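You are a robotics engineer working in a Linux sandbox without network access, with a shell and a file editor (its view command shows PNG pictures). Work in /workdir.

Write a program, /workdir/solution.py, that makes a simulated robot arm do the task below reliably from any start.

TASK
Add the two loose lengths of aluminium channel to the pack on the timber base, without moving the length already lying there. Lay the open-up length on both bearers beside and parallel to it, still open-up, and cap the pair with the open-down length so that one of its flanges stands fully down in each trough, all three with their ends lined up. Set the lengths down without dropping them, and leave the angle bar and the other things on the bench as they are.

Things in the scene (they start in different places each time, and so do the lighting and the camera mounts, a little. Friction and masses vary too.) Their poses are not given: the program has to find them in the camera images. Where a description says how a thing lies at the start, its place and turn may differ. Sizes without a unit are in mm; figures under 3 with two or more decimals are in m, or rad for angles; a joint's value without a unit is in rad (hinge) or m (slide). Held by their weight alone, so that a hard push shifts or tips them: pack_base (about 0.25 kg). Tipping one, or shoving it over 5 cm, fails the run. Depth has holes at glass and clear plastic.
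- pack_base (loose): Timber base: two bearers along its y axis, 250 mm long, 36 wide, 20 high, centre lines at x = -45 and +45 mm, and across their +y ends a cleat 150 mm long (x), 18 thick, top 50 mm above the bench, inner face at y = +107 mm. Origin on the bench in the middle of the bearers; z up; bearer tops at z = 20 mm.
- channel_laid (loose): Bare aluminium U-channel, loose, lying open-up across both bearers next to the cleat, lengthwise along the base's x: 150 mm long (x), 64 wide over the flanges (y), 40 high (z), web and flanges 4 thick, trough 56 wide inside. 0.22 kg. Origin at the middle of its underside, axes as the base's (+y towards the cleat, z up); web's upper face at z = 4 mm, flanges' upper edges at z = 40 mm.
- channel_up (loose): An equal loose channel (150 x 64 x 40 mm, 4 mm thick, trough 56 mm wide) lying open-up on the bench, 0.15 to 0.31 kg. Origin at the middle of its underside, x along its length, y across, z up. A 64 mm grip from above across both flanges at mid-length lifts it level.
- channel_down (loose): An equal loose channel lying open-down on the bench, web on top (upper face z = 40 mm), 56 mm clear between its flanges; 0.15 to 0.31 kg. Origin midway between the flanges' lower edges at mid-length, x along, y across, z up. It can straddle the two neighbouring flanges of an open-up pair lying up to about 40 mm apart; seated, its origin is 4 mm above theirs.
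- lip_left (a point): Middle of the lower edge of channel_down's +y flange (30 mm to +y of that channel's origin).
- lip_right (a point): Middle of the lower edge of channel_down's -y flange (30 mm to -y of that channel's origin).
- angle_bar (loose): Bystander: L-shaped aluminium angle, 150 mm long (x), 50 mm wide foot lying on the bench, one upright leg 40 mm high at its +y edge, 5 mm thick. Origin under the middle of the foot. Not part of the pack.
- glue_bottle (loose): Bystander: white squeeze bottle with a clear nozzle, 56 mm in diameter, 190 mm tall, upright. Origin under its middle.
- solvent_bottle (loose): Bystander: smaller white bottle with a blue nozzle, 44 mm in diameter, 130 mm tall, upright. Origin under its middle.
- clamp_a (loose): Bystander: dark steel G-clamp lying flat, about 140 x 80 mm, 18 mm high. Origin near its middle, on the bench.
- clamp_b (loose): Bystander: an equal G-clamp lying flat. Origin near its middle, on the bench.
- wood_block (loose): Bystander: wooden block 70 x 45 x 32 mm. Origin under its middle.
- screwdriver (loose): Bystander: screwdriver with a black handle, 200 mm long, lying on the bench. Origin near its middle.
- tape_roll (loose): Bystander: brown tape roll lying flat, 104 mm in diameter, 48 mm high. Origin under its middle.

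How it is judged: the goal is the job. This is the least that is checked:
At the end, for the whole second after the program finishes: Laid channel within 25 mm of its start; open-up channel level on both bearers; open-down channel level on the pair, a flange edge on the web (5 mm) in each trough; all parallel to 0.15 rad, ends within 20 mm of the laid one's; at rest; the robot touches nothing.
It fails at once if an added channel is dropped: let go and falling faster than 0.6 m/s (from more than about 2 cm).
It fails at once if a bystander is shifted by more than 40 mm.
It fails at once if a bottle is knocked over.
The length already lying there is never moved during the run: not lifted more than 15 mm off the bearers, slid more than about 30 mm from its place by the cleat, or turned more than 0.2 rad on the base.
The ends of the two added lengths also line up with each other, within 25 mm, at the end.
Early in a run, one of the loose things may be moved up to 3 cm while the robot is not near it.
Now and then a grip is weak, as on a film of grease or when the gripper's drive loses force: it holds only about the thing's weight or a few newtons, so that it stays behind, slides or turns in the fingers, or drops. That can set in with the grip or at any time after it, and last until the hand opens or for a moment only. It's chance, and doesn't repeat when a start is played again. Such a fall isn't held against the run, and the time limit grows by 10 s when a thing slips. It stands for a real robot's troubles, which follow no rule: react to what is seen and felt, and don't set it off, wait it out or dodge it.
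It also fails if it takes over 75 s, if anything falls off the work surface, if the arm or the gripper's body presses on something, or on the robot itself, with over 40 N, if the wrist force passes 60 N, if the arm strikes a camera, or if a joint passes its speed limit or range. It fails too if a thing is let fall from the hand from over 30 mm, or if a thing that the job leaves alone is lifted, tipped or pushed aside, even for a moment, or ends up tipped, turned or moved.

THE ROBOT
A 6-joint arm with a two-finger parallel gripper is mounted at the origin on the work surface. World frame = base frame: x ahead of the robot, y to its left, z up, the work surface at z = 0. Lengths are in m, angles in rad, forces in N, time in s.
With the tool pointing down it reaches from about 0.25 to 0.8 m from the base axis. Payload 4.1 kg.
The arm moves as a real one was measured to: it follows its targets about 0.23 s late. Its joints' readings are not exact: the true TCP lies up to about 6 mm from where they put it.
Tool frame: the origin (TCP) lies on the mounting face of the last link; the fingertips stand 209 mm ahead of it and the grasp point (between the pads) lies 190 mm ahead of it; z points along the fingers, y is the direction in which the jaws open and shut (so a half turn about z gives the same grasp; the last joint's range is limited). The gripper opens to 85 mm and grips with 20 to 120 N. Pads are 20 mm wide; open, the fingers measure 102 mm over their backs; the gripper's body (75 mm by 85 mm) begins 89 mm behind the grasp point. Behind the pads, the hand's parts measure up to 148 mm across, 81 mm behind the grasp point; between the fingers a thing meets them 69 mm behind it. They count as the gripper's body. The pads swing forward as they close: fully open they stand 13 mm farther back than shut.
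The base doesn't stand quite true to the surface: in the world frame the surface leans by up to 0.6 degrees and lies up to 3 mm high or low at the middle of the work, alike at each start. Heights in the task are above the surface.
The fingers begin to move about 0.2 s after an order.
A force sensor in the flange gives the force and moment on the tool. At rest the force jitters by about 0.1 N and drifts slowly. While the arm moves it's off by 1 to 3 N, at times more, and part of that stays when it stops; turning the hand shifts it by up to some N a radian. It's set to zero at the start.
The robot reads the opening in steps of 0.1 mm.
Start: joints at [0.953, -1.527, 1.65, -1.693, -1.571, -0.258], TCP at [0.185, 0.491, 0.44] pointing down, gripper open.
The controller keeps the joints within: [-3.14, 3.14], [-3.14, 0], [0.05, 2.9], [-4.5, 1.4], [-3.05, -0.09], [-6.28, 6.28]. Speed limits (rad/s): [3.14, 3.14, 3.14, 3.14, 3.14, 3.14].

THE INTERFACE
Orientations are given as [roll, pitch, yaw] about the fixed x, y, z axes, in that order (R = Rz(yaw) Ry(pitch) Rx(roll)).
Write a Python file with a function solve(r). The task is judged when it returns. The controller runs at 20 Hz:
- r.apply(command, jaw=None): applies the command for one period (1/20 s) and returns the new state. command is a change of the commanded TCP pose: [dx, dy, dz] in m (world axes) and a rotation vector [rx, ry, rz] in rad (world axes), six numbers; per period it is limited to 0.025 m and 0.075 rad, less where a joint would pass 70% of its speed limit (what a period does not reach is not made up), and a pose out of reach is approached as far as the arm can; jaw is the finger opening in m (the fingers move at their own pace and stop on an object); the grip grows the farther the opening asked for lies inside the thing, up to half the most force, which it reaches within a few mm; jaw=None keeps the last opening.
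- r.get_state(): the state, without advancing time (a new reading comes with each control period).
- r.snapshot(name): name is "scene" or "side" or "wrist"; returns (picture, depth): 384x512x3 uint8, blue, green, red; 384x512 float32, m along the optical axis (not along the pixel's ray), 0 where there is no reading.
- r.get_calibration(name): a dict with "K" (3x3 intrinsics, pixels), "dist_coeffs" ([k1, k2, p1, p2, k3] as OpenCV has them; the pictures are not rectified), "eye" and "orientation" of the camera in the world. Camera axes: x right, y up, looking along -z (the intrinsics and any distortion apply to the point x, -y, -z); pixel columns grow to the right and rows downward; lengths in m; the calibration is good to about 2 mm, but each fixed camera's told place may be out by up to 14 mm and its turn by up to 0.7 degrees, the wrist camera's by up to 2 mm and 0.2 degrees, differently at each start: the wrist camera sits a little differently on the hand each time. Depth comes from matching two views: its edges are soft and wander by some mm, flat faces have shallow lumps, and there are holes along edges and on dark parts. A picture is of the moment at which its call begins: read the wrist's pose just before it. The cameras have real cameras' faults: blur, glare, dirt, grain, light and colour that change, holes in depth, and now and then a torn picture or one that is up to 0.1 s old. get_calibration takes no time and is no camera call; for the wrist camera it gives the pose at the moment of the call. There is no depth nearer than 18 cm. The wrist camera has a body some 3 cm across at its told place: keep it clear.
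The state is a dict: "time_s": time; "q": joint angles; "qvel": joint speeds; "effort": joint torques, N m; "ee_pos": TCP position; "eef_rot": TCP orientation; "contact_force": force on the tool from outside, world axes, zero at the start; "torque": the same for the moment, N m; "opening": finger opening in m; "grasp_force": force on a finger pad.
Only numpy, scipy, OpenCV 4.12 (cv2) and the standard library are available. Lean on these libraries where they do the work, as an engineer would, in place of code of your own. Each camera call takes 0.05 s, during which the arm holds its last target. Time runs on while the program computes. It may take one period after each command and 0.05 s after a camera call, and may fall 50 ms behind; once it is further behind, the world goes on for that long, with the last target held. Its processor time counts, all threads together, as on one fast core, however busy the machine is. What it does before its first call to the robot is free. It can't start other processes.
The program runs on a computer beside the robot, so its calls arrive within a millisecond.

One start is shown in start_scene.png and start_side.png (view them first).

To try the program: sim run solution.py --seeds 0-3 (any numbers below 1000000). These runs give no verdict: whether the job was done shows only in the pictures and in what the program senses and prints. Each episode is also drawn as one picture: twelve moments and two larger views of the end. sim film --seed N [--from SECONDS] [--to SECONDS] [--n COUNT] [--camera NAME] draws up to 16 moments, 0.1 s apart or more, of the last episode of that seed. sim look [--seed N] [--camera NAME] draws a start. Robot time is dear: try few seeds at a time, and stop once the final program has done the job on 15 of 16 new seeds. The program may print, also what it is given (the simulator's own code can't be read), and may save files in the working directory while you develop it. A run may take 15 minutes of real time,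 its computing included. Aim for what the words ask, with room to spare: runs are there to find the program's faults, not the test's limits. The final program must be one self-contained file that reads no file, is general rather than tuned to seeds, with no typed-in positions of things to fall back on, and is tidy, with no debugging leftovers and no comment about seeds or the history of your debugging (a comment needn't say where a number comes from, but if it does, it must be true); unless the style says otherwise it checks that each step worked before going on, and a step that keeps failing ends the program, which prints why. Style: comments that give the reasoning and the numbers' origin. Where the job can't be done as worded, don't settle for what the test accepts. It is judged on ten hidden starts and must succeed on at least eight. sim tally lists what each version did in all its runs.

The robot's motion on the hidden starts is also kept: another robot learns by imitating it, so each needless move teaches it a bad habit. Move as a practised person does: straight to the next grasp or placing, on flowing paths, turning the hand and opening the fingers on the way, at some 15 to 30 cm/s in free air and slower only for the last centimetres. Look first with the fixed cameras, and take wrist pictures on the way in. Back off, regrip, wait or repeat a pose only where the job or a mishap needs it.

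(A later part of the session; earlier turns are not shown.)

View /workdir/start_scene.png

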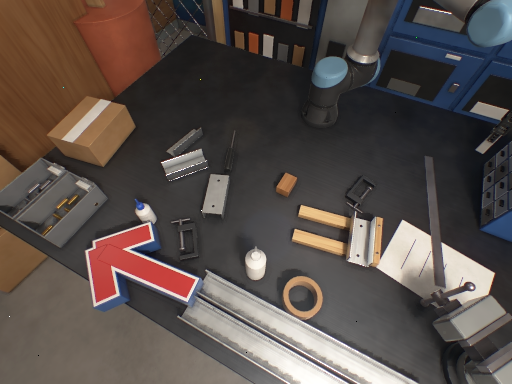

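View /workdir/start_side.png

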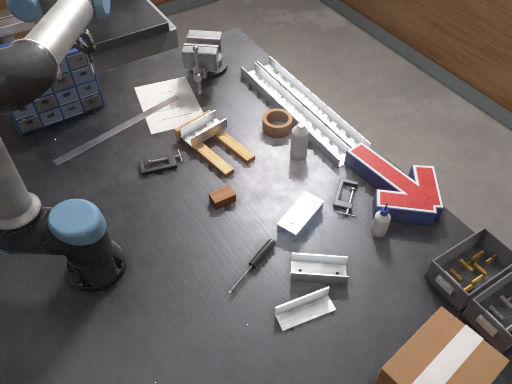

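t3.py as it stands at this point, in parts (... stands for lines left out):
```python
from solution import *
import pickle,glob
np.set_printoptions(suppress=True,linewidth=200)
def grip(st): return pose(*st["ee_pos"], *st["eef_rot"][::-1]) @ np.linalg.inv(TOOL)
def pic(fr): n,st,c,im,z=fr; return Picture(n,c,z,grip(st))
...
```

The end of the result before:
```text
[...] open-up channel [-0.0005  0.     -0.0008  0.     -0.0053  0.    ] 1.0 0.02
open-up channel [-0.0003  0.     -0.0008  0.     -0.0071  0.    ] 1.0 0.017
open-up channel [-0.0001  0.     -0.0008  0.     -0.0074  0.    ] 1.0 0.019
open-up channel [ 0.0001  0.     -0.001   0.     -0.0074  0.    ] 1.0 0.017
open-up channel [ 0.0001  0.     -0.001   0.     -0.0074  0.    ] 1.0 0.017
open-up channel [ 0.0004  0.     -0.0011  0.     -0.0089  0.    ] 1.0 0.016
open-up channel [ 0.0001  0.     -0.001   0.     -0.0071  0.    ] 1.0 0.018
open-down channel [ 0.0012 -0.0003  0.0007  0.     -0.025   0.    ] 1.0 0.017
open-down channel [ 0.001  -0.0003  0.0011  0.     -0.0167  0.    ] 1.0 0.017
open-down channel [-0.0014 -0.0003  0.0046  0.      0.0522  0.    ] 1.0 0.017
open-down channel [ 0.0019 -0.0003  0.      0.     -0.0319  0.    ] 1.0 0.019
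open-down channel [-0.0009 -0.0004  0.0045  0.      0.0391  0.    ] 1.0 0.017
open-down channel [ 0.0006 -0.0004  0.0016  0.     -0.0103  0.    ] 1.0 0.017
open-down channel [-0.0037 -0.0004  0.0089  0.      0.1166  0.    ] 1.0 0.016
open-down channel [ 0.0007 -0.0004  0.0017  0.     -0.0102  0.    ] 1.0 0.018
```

```bash
cd /workdir; cat > ed.py <<'E'
s=open('solution.py').read()
def rep(a,b):
    global s
    assert s.count(a)==1,(s.count(a),a)
    s=s.replace(a,b)
def between(a,b,new):
    global s
    i=s.index(a);j=s.index(b,i) if b else len(s)
    s=s[:i]+new+s[j:]
E
cat > e1.py <<'E'
exec(open('ed.py').read())
rep("import time\n","import time\nfrom functools import cached_property\n")
rep('''NEAREST = 0.18   # no depth nearer than this
''','''NEAREST = 0.18   # no depth nearer than this
GRID = np.dstack([*np.mgrid[-0.3:1.2:CELL, -1.2:1.2:CELL]])  # the height maps' cells, (x, y)
''')
rep("(z > -0.005)","(z > -0.015)")
between("    def height_map(self","    def tall_points",'''    @cached_property
    def height_map(self):
        """Heights on GRID, and how well each cell was seen (0 to 1)."""
        p = self.points[self.valid]
        ij = np.round((p[:, :2] - GRID[0, 0]) / CELL).astype(int)
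        keep = (ij >= 0).all(1) & (ij < GRID.shape[:2]).all(1) & (p[:, 2] > -0.02) & (p[:, 2] < 0.2)
        top = np.full(GRID.shape[:2], -1, np.float32)
        np.maximum.at(top, tuple(ij[keep].T), p[keep, 2])
        hit = (top > -1).astype(np.float32)
        cover = blur(hit, 0.5)
        height = blur(np.clip(top, 0, 0.07) * hit, 0.5) / np.maximum(cover, 1e-3)
        return height, np.minimum(2 * cover, 1)

''')
rep("    def __init__(self, picture):\n        frame = picture.grip @ self.FLOOR\n","    def __init__(self, picture):\n        frame = self.frame = picture.grip @ self.FLOOR\n")
rep('''        x, y, _ = (self.eye + self.rays * (floor * (1 - 0.055 / self.eye[2]))[..., None]).transpose(2, 0, 1)
''','''        to_pads = floor * (1 - 0.055 / self.eye[2])
        x, y, _ = (self.eye + self.rays * to_pads[..., None]).transpose(2, 0, 1)
''')
rep('''    def scores(self, height, seen, k):
        """Likeness (1 = same shape and height) at turn k, over the cells that were seen."""
        shape, mask = self.maps[k]
''','''    def scores(self, view, window, k):
        """Likeness (1 = same shape and height) at turn k in a window of the view's height map."""
        shape, mask = self.maps[k]
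        height, seen = (layer[window] for layer in view.height_map)
''')
between("def search(","def cast(",'''def search(view, name, guess, reach, turn, pause=lambda: None):
    """Pose and score of the best match on the bench within `reach` and `turn` of the guess."""
    template = TEMPLATES[name]
    half = round(reach / CELL) + template.radius
    middle = np.round((guess[:2, 3] - GRID[0, 0]) / CELL).astype(int)
    window = tuple(slice(max(m - half, 0), m + half + 1) for m in middle)
    inner = (slice(template.radius, -template.radius),) * 2
    best = guess, -1.0
    for k, yaw in enumerate(template.yaws):
        change = wrap(yaw - yaw_of(guess), template.period)
        if abs(change) <= turn:
            pause()
            _, score, _, (j, i) = cv2.minMaxLoc(template.scores(view, window, k)[inner])
            if score > best[1]:
                best = pose(*GRID[window][inner][i, j], 0, yaw_of(guess) + change), score
    return best


def survey(first, second, name, taken):
    """Rough pose and score of a part anywhere in reach, clear of the (boxes, pose) in `taken`.

    The first view proposes places; the second, which may be 3 cm off from it, gives its opinion.
    """
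    template = TEMPLATES[name]
    allowed = (abs(np.linalg.norm(GRID, axis=2) - 0.52) < 0.30) & (GRID[..., 0] > 0)  # in reach
    x, y, w, h = cv2.boundingRect(allowed.astype(np.uint8))
    window = np.s_[y:y + h, x:x + w]
    cells, allowed = GRID[window], allowed[window]
    for boxes, T in taken:
        allowed &= (abs((cells - T[:2, 3]) @ T[:2, :2]) > extent(boxes)).any(-1)
    # Every other turn is enough to propose a place.
    scores = np.array([template.scores(first, window, k) * allowed
                       for k in range(0, len(template.yaws), 2)])
    found = []
    for _ in range(3):
        k, i, j = np.unravel_index(scores.argmax(), scores.shape)
        scores[:, max(i - 5, 0):i + 6, max(j - 5, 0):j + 6] = 0
        T, score = search(first, name, pose(*cells[i, j], 0, template.yaws[2 * k]), CELL, 0.14)
        found.append((T, (score + search(second, name, T, 0.032, 0.14)[1]) / 2))
    return max(found, key=lambda f: f[1])


''')
between("def webs(","# ---------------------------------------------------------------- moving",'''def flat_faces(view):
    """Poses (x along, z the normal) of the flat faces in a wrist view about as large as a web."""
    seen = blur(view.valid.astype(np.float32), 1.0)
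    points = blur(view.points * view.valid[..., None], 1.0) / np.maximum(seen, 1e-3)[..., None]
    height = np.where(seen > 0.5, points[..., 2], 1).astype(np.float32)
    # Edges show as a bend in the heights; 0.5 mm is well above the depth noise once blurred.
    flat = (abs(height - blur(height, 1.5)) < 0.0005) & view.valid & (height > 0.002) & (height < 0.12)
    count, labels, stats, _ = cv2.connectedComponentsWithStats(
        shrink(grow(flat, 1) & (flat | ~view.valid), 1).astype(np.uint8), connectivity=4)
    for label in 1 + np.flatnonzero(stats[1:, cv2.CC_STAT_AREA] > 150):
        p = view.points[(labels == label) & view.valid]
        axes = np.linalg.svd(p - p.mean(0), full_matrices=False)[2]
        normal = axes[2] * np.sign(axes[2, 2])
        in_plane = np.array([axes[0], np.cross(normal, axes[0])])
        corners = cv2.boxPoints(cv2.minAreaRect(((p - p.mean(0)) @ in_plane.T).astype(np.float32)))
        short, long = sorted(np.diff(corners[:3], axis=0) @ in_plane, key=np.linalg.norm)
        if 0.06 < np.linalg.norm(long) < LENGTH + 0.02 and np.linalg.norm(short) < WIDTH + 0.01:
            along = long / np.linalg.norm(long)
            T = np.eye(4)
            T[:3, :3] = np.c_[along, np.cross(normal, along), normal]
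            T[:3, 3] = p.mean(0) + corners.mean(0) @ in_plane
            yield T, np.linalg.norm(long)


def find_fallen(view, name, near, others, pause=lambda: None):
    """Pose of a channel that lies somewhere about `near`, perhaps leaning on something, or None."""
    guesses = [search(view, name, near, 0.12, np.pi, pause)[0]]
    for face, length in flat_faces(view):
        hidden = max(LENGTH - length - 0.02, 0) / 2  # either end may be the hidden one
        guesses += [face @ pose(x, 0, -BOXES[name][-1][1, 2]) for x in {-hidden, hidden}]
    best = None, GOOD_FIT
    for T in guesses:
        if np.linalg.norm((T - near)[:2, 3]) < 0.25:
            for _ in range(2):
                T, quality = fit(view, BOXES[name], T, others, FREE, pause)
            known = any(np.linalg.norm((T - P)[:3, 3]) < 0.015 for boxes, P in others if boxes is BOXES[name])
            if quality > best[1] and not known:
                best = T, quality
    return best[0]


''')
rep("    before = arm.at(times) + np.zeros((25, 1))\n","""    before = arm.at(times) + np.zeros((25, 1))
    middle = before[0, :2] + change[:2] / 2
    obstacles = obstacles[np.linalg.norm(obstacles[:, :2] - middle, axis=1) < np.hypot(*change[:2]) / 2 + 0.2]
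""")
between("JAW_OPEN = 0.081","class Job",'''JAW_OPEN = 0.081     # 8 mm of room on either side of a channel
JAW_NARROW = 0.074   # for letting go, and for gripping close beside something
JAW_SHUT = 0.054     # far enough inside a channel for the full grip, and plainly less when empty
LOOK = 0.15          # grip frame's height at which the wrist camera sees a part and its neighbours
HOVER = 0.07         # fingertips 4 cm above a channel
CARRY = 0.085        # 25 mm over the pack's flanges, and no farther to fall than need be
# The cap is gripped higher, which puts the pads' middle level with its centre of mass and its
# far end within the wrist camera's depth range.
GRIP_RAISE = {UP: 0.0, DOWN: 0.007}
TRIES = 4


def hand_underside(x, y, jaw, margin):
    """Lowest height, in the grip frame, of the open hand over each point (from the task's sizes)."""
    x, y, backs = abs(x) - margin, abs(y) - margin, jaw / 2 + 0.0085
    body = np.where((x < 0.043) & (y < 0.043), 0.10, np.inf)
    links = np.where((x < 0.02) & (y < 0.074), np.interp(y, [backs, 0.074], [0.045, 0.09]), body)
    return np.where((x < 0.01) & (y < backs), 0.007, links)


def choose_grip(points, name, T):
    """The channel's pose in the grip frame and the opening to come in with.

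    Mid-length and deep, unless some of the neighbours' points would be in the hand's way.
    """
    p = into(T, points)
    p = p[(abs(p[:, :2]) < 0.09).all(1) & (abs(p[:, 1]) > WIDTH / 2) & (p[:, 2] > 0.007)]
    for jaw, margin in ((JAW_OPEN, 0.005), (JAW_NARROW, 0.003), (JAW_NARROW, 0.0)):
        for up in (GRIP_RAISE[name], 0.016):
            for along in (0, 0.012, -0.012, 0.024, -0.024, 0.036, -0.036):
                if (p[:, 2] - up > hand_underside(p[:, 0] - along, p[:, 1], jaw, margin)).sum() < 4:
                    return pose(-along, 0, -up), jaw
    raise Mishap(f"there is no room for the fingers beside the {name}")


def neighbours(view, name, T):
    """The view's points without the channel at T and its soft edges."""
    own = np.isfinite(cast(BOXES[name], T, view.eye, view.rays.transpose(2, 0, 1)))
    return view.points[shrink(view.valid, 1) & ~grow(own, 3)]


''')
between("class Job",None,'''class Job:
    def __init__(self, robot):
        self.arm = Arm(robot)
        self.poses = {}                # of the loose channels, with heights above the bench
        self.base = None
        self.on_base = [LAID_ON_BASE]  # the open-up lengths on the base, in its frame
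        self.tall = None
        self.bench = 0.0               # the bench's world height where the wrist camera last looked
        self.hold = np.eye(4)          # the channel in the grip frame

    def look_round(self):
        for _ in range(TRIES):
            scene, side = BenchView(self.arm.look("scene")), BenchView(self.arm.look("side"))
            found = {}
            for name in (PACK, DOWN, UP):
                T, score = survey(scene, side, name, [(BOXES[n], P) for n, P in found.items()])
                print("DBG", name, numbers(T).round(3), round(score, 2))
                if score < 0.55:  # the parts score about 0.7 to 0.9
                    break
                found[name] = T
            else:
                self.base, self.poses, self.tall = found.pop(PACK), found, scene.tall_points()
                return
        raise Failure(f"the fixed cameras do not show the {name}")

    def pack_parts(self):
        return [(BASE, self.base)] + [(BOXES[UP], self.base @ P) for P in self.on_base]

    def seat(self, name):
        """Where the channel belongs."""
        if name == UP:
            return self.base @ self.on_base[0] @ pose(y=-WIDTH - GAP)
        middle = np.mean([numbers(P) for P in self.on_base], axis=0)
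        return self.base @ pose(*middle) @ pose(z=WALL)

    def off_seat(self, name, T):
        seat = self.seat(name)
        return numbers(np.linalg.inv(seat) @ facing(T, yaw_of(seat)))

    def aim(self, T):
        """The grip frame's numbers for the channel at T, with the hand turned the shorter way."""
        yaw = self.arm.goal()[3]
        target = numbers(facing(T, yaw) @ np.linalg.inv(self.hold)) + Z * self.bench
        target[3] = yaw + wrap(target[3] - yaw)
        return target

    def travel(self, target, height):
        """Rise to `height`, and once clear of the neighbours make for the spot above the target."""
        arm = self.arm
        rise = self.bench + height - arm.goal()[2]
        change = (target - arm.goal()) * (1 - Z)
        start = arm.clock
        if rise > 0.002:
            arm.add(Z * rise, LIFT)
            clear = min(arm.sent[2] + 0.04, self.bench + height - 0.005)
            while arm.sent[2] < self.bench + CARRY and arm.at(start)[2] < clear:
                start += PERIOD
        else:  # already higher: sink along the way
            change[2] = rise
        arm.strokes += route(arm, change, start, self.tall[self.tall[:, 2] > height - 0.015])

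    def home_in(self, measure):
        """Steer by wrist pictures until two in a row agree, as a late or torn one would not.

        Returns the target, or None if the pictures don't give one.
        """
        arm, last = self.arm, None
        for _ in range(8):
            target = measure(arm.look("wrist"))
            if target is not None:
                arm.add((target - arm.goal()) * (1 - Z), NEAR)
                print("DBG  t %.2f" % arm.state["time_s"], target.round(4), "left %.3f" % arm.left())
                if last is not None and (abs(target - last) < [0.004] * 3 + [0.08] * 3).all():
                    return target
                last = target
            arm.step()
            arm.step()
        return None

    # ------------------------------------------------------------ fetching
    def sight(self, view, name):
        """The loose channel's pose in a wrist view, or None."""
        pause, guess = self.arm.keep_moving, self.poses[name]
        if guess[2, 3] > 0:  # it does not lie flat on the bench
            T, quality = fit(view, BOXES[name], guess, self.pack_parts(), FREE, pause)
        else:
            # It may have been moved 3 cm, and the fixed cameras may be 2 cm out.
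            T, score = search(view, name, guess, 0.056, 0.4, pause)
            T, quality = fit(view, BOXES[name], T, pause=pause) if score > 0.5 else (T, 0)
            print("DBG  sight score %.2f q %.2f" % (score, quality))
        return facing(T, self.arm.goal()[3]) if quality > GOOD_FIT else None

    def fetch(self, name):
        """Go to the channel and grip it across its flanges."""
        arm = self.arm
        self.hold, arm.jaw = np.eye(4), JAW_OPEN
        self.travel(self.aim(self.poses[name]), LOOK + self.poses[name][2, 3])
        arm.add(Z * (HOVER - LOOK), NEAR, arm.end() - 0.5)
        arm.run(lambda: arm.left() < 0.08 and abs(wrap(yaw_of(arm.grip()) - arm.goal()[3])) < 0.5)
        around = []

        def measure(picture):
            view = BenchView(picture)
            T = self.sight(view, name)
            if T is None:
                return None
            if np.linalg.norm((T - self.poses[name])[:3, 3]) > 0.004:
                around.clear()  # the earlier picture was late, or the channel has been moved
            self.poses[name], self.bench = T, view.bench_at(T)
            self.tall = np.vstack([self.tall, view.tall_points()])
            arm.keep_moving()
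            around.append(neighbours(view, name, T))
            self.hold, arm.jaw = choose_grip(np.vstack(around), name, T)
            return self.aim(T)

        for _ in range(TRIES):
            target = self.home_in(measure)
            if target is None:
                raise Mishap(f"the wrist camera does not show the {name} where it was")
            # The last stretch runs along the fingers, which matters if the channel leans.
            slant = np.r_[pose(*target)[:2, 2] * HOVER, 0, 0, 0, 0]
            ready = arm.add(slant, NEAR).end if np.linalg.norm(slant) > 0.003 else arm.end() - 0.6
            arm.add(target - arm.goal(), NEAR, ready)
            # One more look at the last moment for stopping, in case it has been moved meanwhile.
            arm.run(lambda: arm.height() < self.bench + self.poses[name][2, 3] + HOVER + 0.015)
            T = self.sight(BenchView(arm.look("wrist")), name)
            print("DBG  last look", None if T is None else (self.aim(T) - target).round(4), "h %.3f" % (arm.height() - target[2]))
            if T is None or np.linalg.norm((self.aim(T) - target)[:2]) < 0.005:
                break
            arm.stop_descent()
            arm.add(Z * (target[2] + HOVER - arm.goal()[2]), NEAR)
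        else:
            raise Mishap(f"the {name} does not keep its place")

        free = arm.push()
        arm.run(lambda: arm.left(3) < 0.005 or arm.push() > free + 8)
        if arm.left(3) >= 0.005:
            arm.stop_descent(back=0.01)
            raise Mishap(f"the fingers met something on the way down to the {name}")
        arm.jaw = JAW_SHUT
        closed = arm.clock + 0.6
        arm.run(lambda: arm.state["grasp_force"] > 20 or arm.clock > closed)
        print("DBG grip %.2f" % arm.state["time_s"], arm.state["opening"], arm.state["grasp_force"], numbers(self.hold).round(3))
        if arm.state["grasp_force"] <= 20 or not self.holding():
            raise Mishap(f"no firm grip on the {name}")

    # ------------------------------------------------------------ carrying and setting down
    def holding(self):
        return abs(self.arm.state["opening"] - WIDTH) < 0.006  # the pads give by about 3 mm

    def load_pose(self):
        return pose(z=-self.bench) @ self.arm.grip() @ self.hold

    def check_load(self, picture, name):
        """Measure how the channel sits in the fingers; True if it has slid or turned."""
        view = LoadView(picture)
        from_bench = np.linalg.inv(view.frame) @ pose(z=self.bench)
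        below = [(boxes, from_bench @ T) for boxes, T in self.pack_parts()]
        below.append(([box(0, 0, 2, 2, -0.01, 0)], from_bench))
        for trial in (pose(), pose(z=-0.015), pose(pitch=0.3), pose(pitch=-0.3)):
            T, quality = fit(view, BOXES[name], np.linalg.inv(view.FLOOR) @ self.hold @ trial, below,
                             PINCHED, self.arm.keep_moving)
            x, _, z, _, pitch, _ = numbers(view.FLOOR @ T)
            print("DBG  load %.2f" % self.arm.state["time_s"], numbers(view.FLOOR @ T).round(4), "q %.2f" % quality)
            if quality > GOOD_FIT:
                hold = pose(x, 0, z, 0, pitch)
                # Smaller changes are within the fit's error, and within the creep's range.
                if (abs(numbers(hold) - numbers(self.hold)) < [0.006, 1, 0.004, 1, 0.05, 1]).all():
                    return False
                print(f"The {name} has shifted in the fingers; allowing for it.")
                self.hold = hold
                return True
        return False

    def sight_pack(self, view):
        """Update the poses of the base and of the length that lay on it; False if not seen."""
        pause = self.arm.keep_moving
        boxes = BASE + [b + P[:3, 3] for P in self.on_base for b in BOXES[UP]]
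        T, quality = fit(view, boxes, self.base, pause=pause)
        if quality < GOOD_FIT or np.linalg.norm((T - self.base)[:2, 3]) > 0.006:
            if len(self.on_base) == 1:
                T, _ = search(view, PACK, self.base, 0.056, 0.27, pause)
            T, quality = fit(view, boxes, T, pause=pause)
        print("DBG  pack q %.2f" % quality)
        if quality < GOOD_FIT:
            return False
        self.base, self.bench = T, view.bench_at(T)
        if len(self.on_base) == 1:
            laid, quality = fit(view, BOXES[UP], T @ self.on_base[0], [(BASE, T)], pause=pause)
            if quality > GOOD_FIT:
                self.on_base[0] = np.linalg.inv(T) @ laid
        return True

    def place(self, name):
        """Carry the channel to its seat, lower it until it touches, and let go."""
        arm, height = self.arm, max(CARRY, self.poses[name][2, 3] + 0.05)

        def watch():
            if not self.holding():
                self.poses[name] = self.load_pose()
                raise Mishap(f"the {name} slipped from the fingers")

        def keep_up():
            """Bring the channel, as it now sits in the fingers, level and to the carrying height."""
            above_seat = self.aim(self.seat(name)) + Z * (height - self.seat(name)[2, 3])
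            arm.add(above_seat - arm.goal(), LIFT)

        def measure(picture):
            if self.check_load(picture, name):
                keep_up()
            return self.aim(self.seat(name)) if self.sight_pack(BenchView(picture)) else None

        arm.watch, lifted = watch, arm.height() + 0.045
        self.travel(self.aim(self.seat(name)), height - self.hold[2, 3])
        arm.run(lambda: arm.height() > lifted)
        if self.check_load(arm.look("wrist"), name):
            keep_up()
        arm.run(lambda: arm.left() < 0.11)
        for _ in range(TRIES):
            target = self.home_in(measure)
            if target is None:
                raise Failure("the wrist camera does not show the pack")
            if self.lower(name, target):
                break
            print(f"The {name} met something above its seat; lifting it to look again.")
            keep_up()
            arm.run(lambda: arm.left(3) < 0.01)
        else:
            raise Failure(f"the {name} does not go down onto its seat")
        arm.watch, arm.jaw = lambda: None, JAW_NARROW
        self.poses[name] = self.seat(name)
        if not arm.run(lambda: arm.state["opening"] > JAW_NARROW - 0.002):
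            raise Failure("the fingers do not open")

    def lower(self, name, target):
        """Lower the channel until it touches; True if that is on its seat."""
        arm = self.arm
        # Contact is stiff and the arm lags, so the last 5 mm are crept.
        down = arm.add(Z * (target - arm.goal() + 0.005), NEAR, arm.end() - 0.55)
        arm.add(Z * -0.011, CREEP, down.end - 0.2, 0.2)
        arm.run(lambda: arm.clock > down.start + 0.3)
        free = arm.push()
        touched = arm.run(lambda: arm.push() > free + 3.5, patience=0.3)
        print("DBG touch %.2f" % arm.state["time_s"], touched, "%.4f" % (arm.height() - target[2]), round(arm.push() - free, 1))
        early = arm.height() - target[2] > 0.005
        arm.stop_descent(back=0.002 if early else 0.0)
        if not early:
            return True
        # It may have slid in the fingers since the last look, and be lying on its seat even so.
        arm.step()
        self.check_load(arm.look("wrist"), name)
        _, _, z, _, pitch, _ = self.off_seat(name, self.load_pose())
        return abs(z) < 0.005 and abs(pitch) < 0.06

    # ------------------------------------------------------------ checking and recovering
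    def accept(self, name, T):
        """True if the channel at T lies as it should; the open-up one then joins the pack."""
        x, y, z, yaw, pitch, roll = self.off_seat(name, T)
        print("DBG accept", np.round([x, y, z, yaw, pitch, roll], 4))
        # Half of what the task allows. A narrower gap between the pair does no harm.
        across = -0.008 < y < GAP if name == UP else abs(y) < 0.016
        if not (across and (np.abs([x, z, yaw, pitch, roll]) < [0.010, 0.0025, 0.07, 0.04, 0.10]).all()):
            return False
        if name == UP:
            self.on_base.append(np.linalg.inv(self.base) @ self.seat(name) @ pose(x, y, 0, yaw))
        return True

    def inspect(self, name):
        """Rise from the channel and check on the way up that it lies as it should."""
        arm = self.arm
        arm.add(Z * (self.bench + LOOK - arm.goal()[2]), LIFT)
        arm.run(lambda: arm.height() > self.bench + CARRY)
        for _ in range(TRIES):
            view = BenchView(arm.look("wrist"))
            T, quality = fit(view, BOXES[name], self.seat(name), self.pack_parts(), FREE, arm.keep_moving)
            print("DBG inspect q %.2f" % quality)
            if quality > GOOD_FIT and self.accept(name, T):
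                return
            arm.step()
        raise Mishap(f"the {name} does not lie right on the pack")

    def find_again(self, name):
        """With the hand open, look from above where the channel now lies."""
        arm = self.arm
        arm.watch, arm.jaw = lambda: None, JAW_NARROW
        arm.brake()
        arm.run(lambda: arm.state["opening"] > JAW_NARROW - 0.002)
        self.hold = np.eye(4)
        spot = pose(*self.poses[name][:2, 3], 0, arm.goal()[3])
        # If the first look fails, a higher one that also takes in what the fingers hid.
        for height, back in ((LOOK, 0.0), (LOOK + 0.06, 0.07)):
            self.travel(self.aim(spot @ pose(-back)), height)
            arm.run(lambda: arm.left(3) < 0.015)
            for _ in range(2):
                view = BenchView(arm.look("wrist"))
                T = find_fallen(view, name, spot, self.pack_parts(), arm.keep_moving)
                if T is None:
                    continue
                print("DBG found", numbers(T).round(3))
                if tilt_of(T) > 0.8:
                    raise Failure(f"the {name} has fallen too far over to be gripped")
                if T[2, 3] < 0.002 and tilt_of(T) < 0.1:
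                    T = pose(*T[:2, 3], 0, yaw_of(T))
                self.poses[name], self.bench = T, view.bench_at(T)
                self.check_pair(view, (BOXES[name], T))
                return
        raise Failure(f"the {name} is not to be seen the right way up")

    def check_pair(self, view, fallen):
        """Measure the open-up lengths on the base afresh, as a falling channel may shift them."""
        for k in range(len(self.on_base)):
            parts = self.pack_parts()
            T, quality = fit(view, *parts.pop(k + 1), parts + [fallen], pause=self.arm.keep_moving)
            if quality > GOOD_FIT:
                self.on_base[k] = np.linalg.inv(self.base) @ T

    def add(self, name):
        for _ in range(TRIES):
            try:
                self.fetch(name)
                self.place(name)
                self.inspect(name)
                return
            except Mishap as mishap:
                print(f"Mishap: {mishap}.")
                print("DBG at", self.arm.state["time_s"])
            self.find_again(name)
            if self.accept(name, self.poses[name]):
                return
        raise Failure(f"the {name} could not be added in {TRIES} tries")


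def solve(r):
    job = Job(r)
    try:
        job.look_round()
        for name in (UP, DOWN):
            job.add(name)
        print("The pack is complete.")
    except Failure as failure:
        print(f"Stopped: {failure}.")
        job.arm.watch = lambda: None
        job.arm.brake()
    job.arm.run(lambda: job.arm.left(3) < 0.003)
''')
open('solution.py','w').write(s)
E
python3 e1.py; python3 t3.py | head -8; cat > mk.sh <<'E'
(cat solution.py; echo 'np.set_printoptions(suppress=True,linewidth=200)'; cat rec.py) > dev.py
E
sh mk.sh; sim run dev.py --seeds 1,3,4,5
```

```text
[ 0.556  0.208 -0.131  0.859] [ 0.46  -0.056  1.44   0.884] [ 0.596 -0.304  2.225  0.782] 2522 0.11 0.95
[ 0.548  0.216 -0.131  0.852] [ 0.508 -0.072  3.011  0.867] [ 0.556 -0.368  0.     0.781] 2769 0.05 0.87
[0.516 0.272 0.131 0.849] [ 0.556 -0.072  1.44   0.881] [ 0.452 -0.472  2.356  0.804] 2207 0.03 0.85
[0.548 0.168 0.131 0.857] [ 0.476 -0.336  2.487  0.875] [ 0.604 -0.208  2.88   0.791] 2199 0.05 0.91
[ 0.548  0.24  -0.131  0.83 ] [0.556 0.008 0.    0.871] [ 0.492 -0.416  0.524  0.756] 3567 0.04 0.91
[0.556 0.336 0.131 0.831] [ 0.348 -0.328  0.916  0.853] [ 0.596 -0.36   2.618  0.753] 2908 0.04 0.9
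[ 0.548  0.272 -0.131  0.848] [ 0.548 -0.24   0.131  0.875] [ 0.532 -0.08   0.     0.758] 2820 0.04 0.91
[0.548 0.208 0.    0.855] [ 0.516 -0.376  0.131  0.867] [ 0.556 -0.232  0.131  0.82 ] 2070 0.05 0.81
seed 1: ran (22.7 s, 0.45 s of it while the program computed)
  peaks (forces smoothed over 0.04 s; joint_speed as a share of its limit): {'wrist_N': 17.54, 'joint_speed': 0.21}
  printed:
    DBG pack [0.548 0.168 0.    0.131 0.    0.   ] 0.86
    DBG open-down channel [ 0.476 -0.336  0.     2.487  0.     0.   ] 0.88
    DBG open-up channel [ 0.604 -0.208  0.     2.88   0.     0.   ] 0.8
    DBG  sight score 0.88 q 1.00
    DBG  t 3.80 [ 0.5968 -0.2076 -0.0012 -0.2653  0.      0.    ] left 0.048
    DBG  sight score 0.87 q 1.00
    DBG  t 4.00 [ 0.5983 -0.208  -0.0008 -0.2626  0.      0.    ] left 0.015
    DBG  sight score 0.83 q 0.99
    DBG  last look [-0.0088 -0.0187  0.     -0.0032  0.      0.    ] h 0.071
    DBG  sight score 0.80 q 0.99
    DBG  t 4.75 [ 0.5897 -0.2267  0.     -0.2614  0.      0.    ] left 0.021
    DBG  sight score 0.75 q 0.99
    DBG  t 4.95 [ 0.5894 -0.2264  0.0003 -0.2608  0.      0.    ] left 0.020
    DBG  sight score 0.79 q 1.00
    DBG  last look [-0.      0.0001  0.     -0.0047  0.      0.    ] h 0.066
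    DBG grip 6.50 0.06148 65.2412645984441 [ 0.  0. -0.  0.  0.  0.]
    DBG  load 7.20 [-0.0003  0.0012  0.0003  0.     -0.0077  0.    ] q 0.94
    DBG  load 8.40 [-0.0003  0.0012 -0.0002  0.     -0.0031  0.    ] q 0.96
    DBG  pack q 1.00
    DBG  t 8.60 [0.5368 0.1517 0.0164 0.1333 0.     0.    ] left 0.063
    DBG  load 8.70 [ 0.0009  0.0015 -0.0001  0.     -0.0074  0.    ] q 0.96
    DBG  pack q 0.98
    DBG  t 8.85 [0.5369 0.1509 0.0163 0.1302 0.     0.    ] left 0.021
    DBG touch 10.45 True 0.0014 11.8
    DBG inspect q 0.99
    DBG accept [-0.0003  0.0011  0.      0.0019 -0.0018 -0.0119]
    DBG  sight score 0.89 q 1.00
    DBG  t 13.70 [ 0.4639 -0.3338  0.0073 -0.6648  0.      0.    ] left 0.054
    DBG  sight score 0.87 q 1.00
    DBG  t 13.90 [ 0.4638 -0.3334  0.0075 -0.6647  0.      0.    ] left 0.021
    DBG  sight score 0.87 q 1.00
    DBG  last look [ 0.0001  0.0006  0.     -0.004   0.      0.    ] h 0.060
    DBG grip 15.50 0.061162 62.97196805477142 [ 0.     0.    -0.007  0.     0.     0.   ]
    DBG  load 16.30 [0.001  0.0022 0.0002 0.     0.0088 0.    ] q 0.99
    The open-down channel has shifted in the fingers; allowing for it.
    DBG  load 18.00 [ 0.0038  0.0014 -0.0065  0.     -0.0738  0.    ] q 1.00
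    The open-down channel has shifted in the fingers; allowing for it.
    DBG  pack q 0.99
    DBG  t 18.15 [0.5277 0.1954 0.0265 0.1347 0.0738 0.    ] left 0.063
    DBG  load 18.35 [ 0.0021  0.0019 -0.004   0.     -0.03    0.    ] q 1.00
    DBG  pack q 0.99
    DBG  t 18.45 [0.5277 0.1941 0.0267 0.1337 0.0738 0.    ] left 0.010
    DBG touch 19.70 True 0.0052 4.5
    DBG  load 19.75 [ 0.0051  0.0013 -0.0058  0.     -0.0658  0.    ] q 0.99
    DBG inspect q 0.99
    DBG accept [-0.0018  0.002  -0.     -0.0009 -0.004   0.0011]
    The pack is complete.
    REC 13501
seed 3: ran (21.47 s, 0.53 s of it while the program computed)
  peaks (forces smoothed over 0.04 s; joint_speed as a share of its limit): {'wrist_N': 16.29, 'joint_speed': 0.24}
  printed:
    DBG pack [ 0.548  0.216  0.    -0.131  0.     0.   ] 0.86
    DBG open-down channel [ 0.508 -0.072  0.     3.011  0.     0.   ] 0.86
    DBG open-up channel [ 0.556 -0.368  0.     0.     0.     0.   ] 0.77
    DBG  sight score 0.77 q 0.99
    DBG  t 4.33 [ 0.5342 -0.3622  0.0029  0.0271  0.      0.    ] left 0.040
    DBG  sight score 0.75 q 0.99
    DBG  t 4.53 [ 0.5343 -0.3625  0.0034  0.0319  0.      0.    ] left 0.018
    DBG  sight score 0.78 q 0.99
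    DBG  last look [-0.      0.0001  0.     -0.0013  0.      0.    ] h 0.067
    DBG grip 6.17 0.061374 65.39679356374108 [ 0.  0. -0.  0.  0.  0.]
    DBG  load 6.88 [-0.0002 -0.0004 -0.0005  0.      0.0104  0.    ] q 1.00
    DBG  load 8.78 [ 0.0002 -0.0001 -0.0006  0.      0.0052  0.    ] q 1.00
    DBG  pack q 0.99
    DBG  t 8.93 [ 0.5466  0.1919  0.0177 -0.0839  0.      0.    ] left 0.058
    DBG  load 9.03 [-0.0001 -0.0001 -0.0005  0.      0.0016  0.    ] q 1.00
    DBG  pack q 0.99
    DBG  t 9.18 [ 0.5474  0.1914  0.018  -0.0798  0.      0.    ] left 0.010
    DBG touch 10.78 True 0.0011 7.4
    DBG inspect q 0.99
    DBG accept [ 0.0001 -0.0001 -0.0004 -0.0003  0.0094 -0.0166]
    DBG  sight score 0.89 q 1.00
    DBG  t 13.12 [ 0.5109 -0.0702  0.0074 -0.1334  0.      0.    ] left 0.049
    DBG  sight score 0.89 q 0.99
    DBG  t 13.32 [ 0.5107 -0.0702  0.0073 -0.1317  0.      0.    ] left 0.015
    DBG  sight score 0.88 q 0.99
    DBG  last look [0.0004 0.0005 0.     0.0009 0.     0.    ] h 0.062
    DBG grip 14.93 0.061056 61.13878637552261 [ 0.     0.    -0.007  0.     0.     0.   ]
    DBG  load 15.62 [-0.002  -0.0002 -0.0018  0.      0.0826  0.    ] q 1.00
    The open-down channel has shifted in the fingers; allowing for it.
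    DBG  load 16.57 [ 0.0013 -0.0002 -0.0066  0.     -0.0046  0.    ] q 1.00
    The open-down channel has shifted in the fingers; allowing for it.
    DBG  pack q 0.99
    DBG  t 16.73 [ 0.5491  0.2356  0.0283 -0.0876  0.0046  0.    ] left 0.068
    DBG  load 16.93 [ 0.0009  0.0001 -0.0065  0.      0.0093  0.    ] q 1.00
    DBG  pack q 0.99
    DBG  t 17.02 [ 0.5497  0.2353  0.0286 -0.0821  0.0046  0.    ] left 0.012
    DBG touch 18.57 True 0.0010 8.6
    DBG inspect q 0.99
    DBG accept [-0.0005 -0.0001 -0.0007  0.0033 -0.0009 -0.0012]
    The pack is complete.
    REC 15450
seed 4: ran (21.42 s, 0.62 s of it while the program computed)
  peaks (forces smoothed over 0.04 s; joint_speed as a share of its limit): {'wrist_N': 17.31, 'joint_speed': 0.27}
  printed:
    DBG pack [ 0.548  0.24   0.    -0.131  0.     0.   ] 0.84
    DBG open-down channel [0.556 0.008 0.    0.    0.    0.   ] 0.88
    DBG open-up channel [ 0.492 -0.416  0.     0.524  0.     0.   ] 0.72
    DBG  sight score 0.85 q 1.00
    DBG  t 4.52 [ 0.4888 -0.393  -0.0026  0.499   0.      0.    ] left 0.023
    DBG  sight score 0.87 q 1.00
    DBG  t 4.72 [ 0.4886 -0.3927 -0.0022  0.5047  0.      0.    ] left 0.010
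    DBG  sight score 0.84 q 1.00
    DBG  last look [0.0007 0.0004 0.     0.0021 0.     0.    ] h 0.069
    DBG grip 6.42 0.061692000000000004 66.07607960700989 [ 0.  0. -0.  0.  0.  0.]
    DBG  load 7.12 [-0.0001  0.0002  0.0013  0.     -0.0004  0.    ] q 1.00
    DBG  load 9.22 [ 0.0003  0.0001  0.0012  0.     -0.0012  0.    ] q 1.00
    DBG  pack q 0.99
    DBG  t 9.47 [ 0.5561  0.2194  0.012  -0.0772  0.      0.    ] left 0.043
    DBG  load 9.57 [-0.0001  0.0003  0.0013  0.      0.0046  0.    ] q 1.00
    DBG  pack q 0.99
    DBG  t 9.72 [ 0.5571  0.2183  0.0124 -0.0808  0.      0.    ] left 0.013
    DBG touch 11.37 True 0.0006 8.1
    DBG inspect q 1.00
    DBG accept [ 0.0005 -0.0007  0.0001  0.0027  0.0037 -0.0282]
    DBG  sight score 0.87 q 1.00
    DBG  t 13.57 [0.5658 0.0062 0.0008 0.0345 0.     0.    ] left 0.052
    DBG  sight score 0.89 q 1.00
    DBG  t 13.67 [0.5649 0.0066 0.0009 0.0402 0.     0.    ] left 0.033
    DBG  sight score 0.88 q 1.00
    DBG  last look [-0.0003  0.0007  0.      0.0032  0.      0.    ] h 0.061
    DBG grip 15.37 0.061374 64.03785577253075 [ 0.     0.    -0.007  0.     0.     0.   ]
    DBG  load 16.17 [ 0.0008  0.0001 -0.0036  0.      0.0068  0.    ] q 1.00
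    DBG  load 16.82 [ 0.0005  0.0003 -0.0021  0.      0.0157  0.    ] q 1.00
    The open-down channel has shifted in the fingers; allowing for it.
    DBG  pack q 0.99
    DBG  t 16.97 [ 0.5587  0.2631  0.0186 -0.08   -0.0157 -0.    ] left 0.070
    DBG  load 17.17 [ 0.0002  0.0002 -0.0017  0.      0.018   0.    ] q 1.00
    DBG  pack q 0.99
    DBG  t 17.27 [ 0.5597  0.2618  0.0187 -0.0767 -0.0157  0.    ] left 0.013
    DBG touch 18.52 True 0.0048 9.7
    DBG inspect q 0.99
    DBG accept [-0.0004  0.0009  0.0004  0.002   0.0095  0.0077]
    The pack is complete.
    REC 38097
seed 5: ran (23.61 s, 0.46 s of it while the program computed)
  peaks (forces smoothed over 0.04 s; joint_speed as a share of its limit): {'wrist_N': 13.59, 'joint_speed': 0.21}
  printed:
    DBG pack [ 0.548  0.272  0.    -0.131  0.     0.   ] 0.85
    DBG open-down channel [ 0.548 -0.24   0.     0.131  0.     0.   ] 0.85
    DBG open-up channel [ 0.532 -0.08   0.     0.     0.     0.   ] 0.77
    DBG  sight score 0.82 q 1.00
    DBG  t 3.26 [ 0.548  -0.0838 -0.0033  0.049   0.      0.    ] left 0.066
    DBG  sight score 0.74 q 0.99
    DBG  t 3.46 [ 0.5477 -0.0837 -0.0031  0.0533  0.      0.    ] left 0.031
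    DBG  sight score 0.72 q 1.00
    DBG  last look [-0.      0.0001  0.      0.0014  0.      0.    ] h 0.068
    DBG grip 5.21 0.061692000000000004 64.48711037635803 [ 0.  0. -0.  0.  0.  0.]
    DBG  load 5.91 [ 0.0016 -0.0005  0.0019  0.      0.0025  0.    ] q 0.94
    DBG  load 6.96 [ 0.0013 -0.0004  0.0015  0.     -0.007   0.    ] q 0.96
    DBG  pack q 0.99
    DBG  t 7.11 [ 0.5464  0.2495  0.0142 -0.0711  0.      0.    ] left 0.066
    DBG  load 7.21 [ 0.0015 -0.0005  0.0022  0.      0.0144  0.    ] q 0.92
    DBG  pack q 0.97
    DBG  t 7.36 [ 0.546   0.2489  0.0145 -0.074   0.      0.    ] left 0.015
    DBG touch 9.01 True 0.0003 7.7
    DBG inspect q 0.99
    DBG accept [ 0.0007 -0.0012 -0.     -0.0017  0.0025 -0.0261]
    DBG  sight score 0.88 q 0.99
    DBG  t 12.26 [ 0.5389 -0.2323  0.0058  0.1318  0.      0.    ] left 0.039
    DBG  sight score 0.88 q 0.99
    DBG  t 12.46 [ 0.5385 -0.2319  0.0058  0.1311  0.      0.    ] left 0.011
    DBG  sight score 0.87 q 0.99
    DBG  last look [ 0.0001  0.0003 -0.      0.0041  0.      0.    ] h 0.063
    DBG grip 14.01 0.061162 63.316393196582794 [ 0.     0.    -0.007  0.     0.     0.   ]
    DBG  load 14.71 [ 0.0005 -0.0002 -0.0032  0.      0.0066  0.    ] q 1.00
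    DBG  load 16.46 [ 0.0002 -0.0006 -0.0021  0.      0.0224  0.    ] q 1.00
    The open-down channel has shifted in the fingers; allowing for it.
    DBG  pack q 0.98
    DBG  t 16.61 [ 0.5487  0.2929  0.0206 -0.076  -0.0224  0.    ] left 0.069
    DBG  load 16.81 [-0.0004 -0.0004 -0.0028  0.      0.0398  0.    ] q 1.00
    DBG  pack q 0.97
    DBG  t 16.91 [ 0.5491  0.2922  0.0208 -0.0836 -0.0224  0.    ] left 0.012
    DBG touch 18.11 True 0.0061 3.8
    DBG  load 18.26 [ 0.0013 -0.0006 -0.0044  0.      0.0206  0.    ] q 1.00
    The open-down channel met something above its seat; lifting it to look again.
    DBG  load 19.01 [ 0.     -0.0005 -0.0026  0.      0.0175  0.    ] q 1.00
    DBG  pack q 0.95
    DBG  t 19.16 [ 0.5492  0.2924  0.0211 -0.0782 -0.0224 -0.    ] left 0.000
    DBG  load 19.36 [ 0.0002 -0.0005 -0.0025  0.      0.0259  0.    ] q 1.00
    DBG  pack q 0.96
    DBG  t 19.41 [ 0.5492  0.292   0.0211 -0.0791 -0.0224 -0.    ] left 0.000
    DBG touch 20.61 True 0.0053 7.2
    DBG  load 20.66 [ 0.0025 -0.0006 -0.0065  0.     -0.0205  0.    ] q 1.00
    The open-down channel has shifted in the fingers; allowing for it.
    DBG inspect q 0.99
    DBG accept [ 0.     -0.0009 -0.0002 -0.0017  0.0029 -0.0227]
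    The pack is complete.
    REC 41881
seed 1 drawn, picture: /workdir/pics/film_17_1.png
seed 3 drawn, picture: /workdir/pics/film_17_3.png
seed 4 drawn, picture: /workdir/pics/film_17_4.png
seed 5 drawn, picture: /workdir/pics/film_17_5.png
4 run
```

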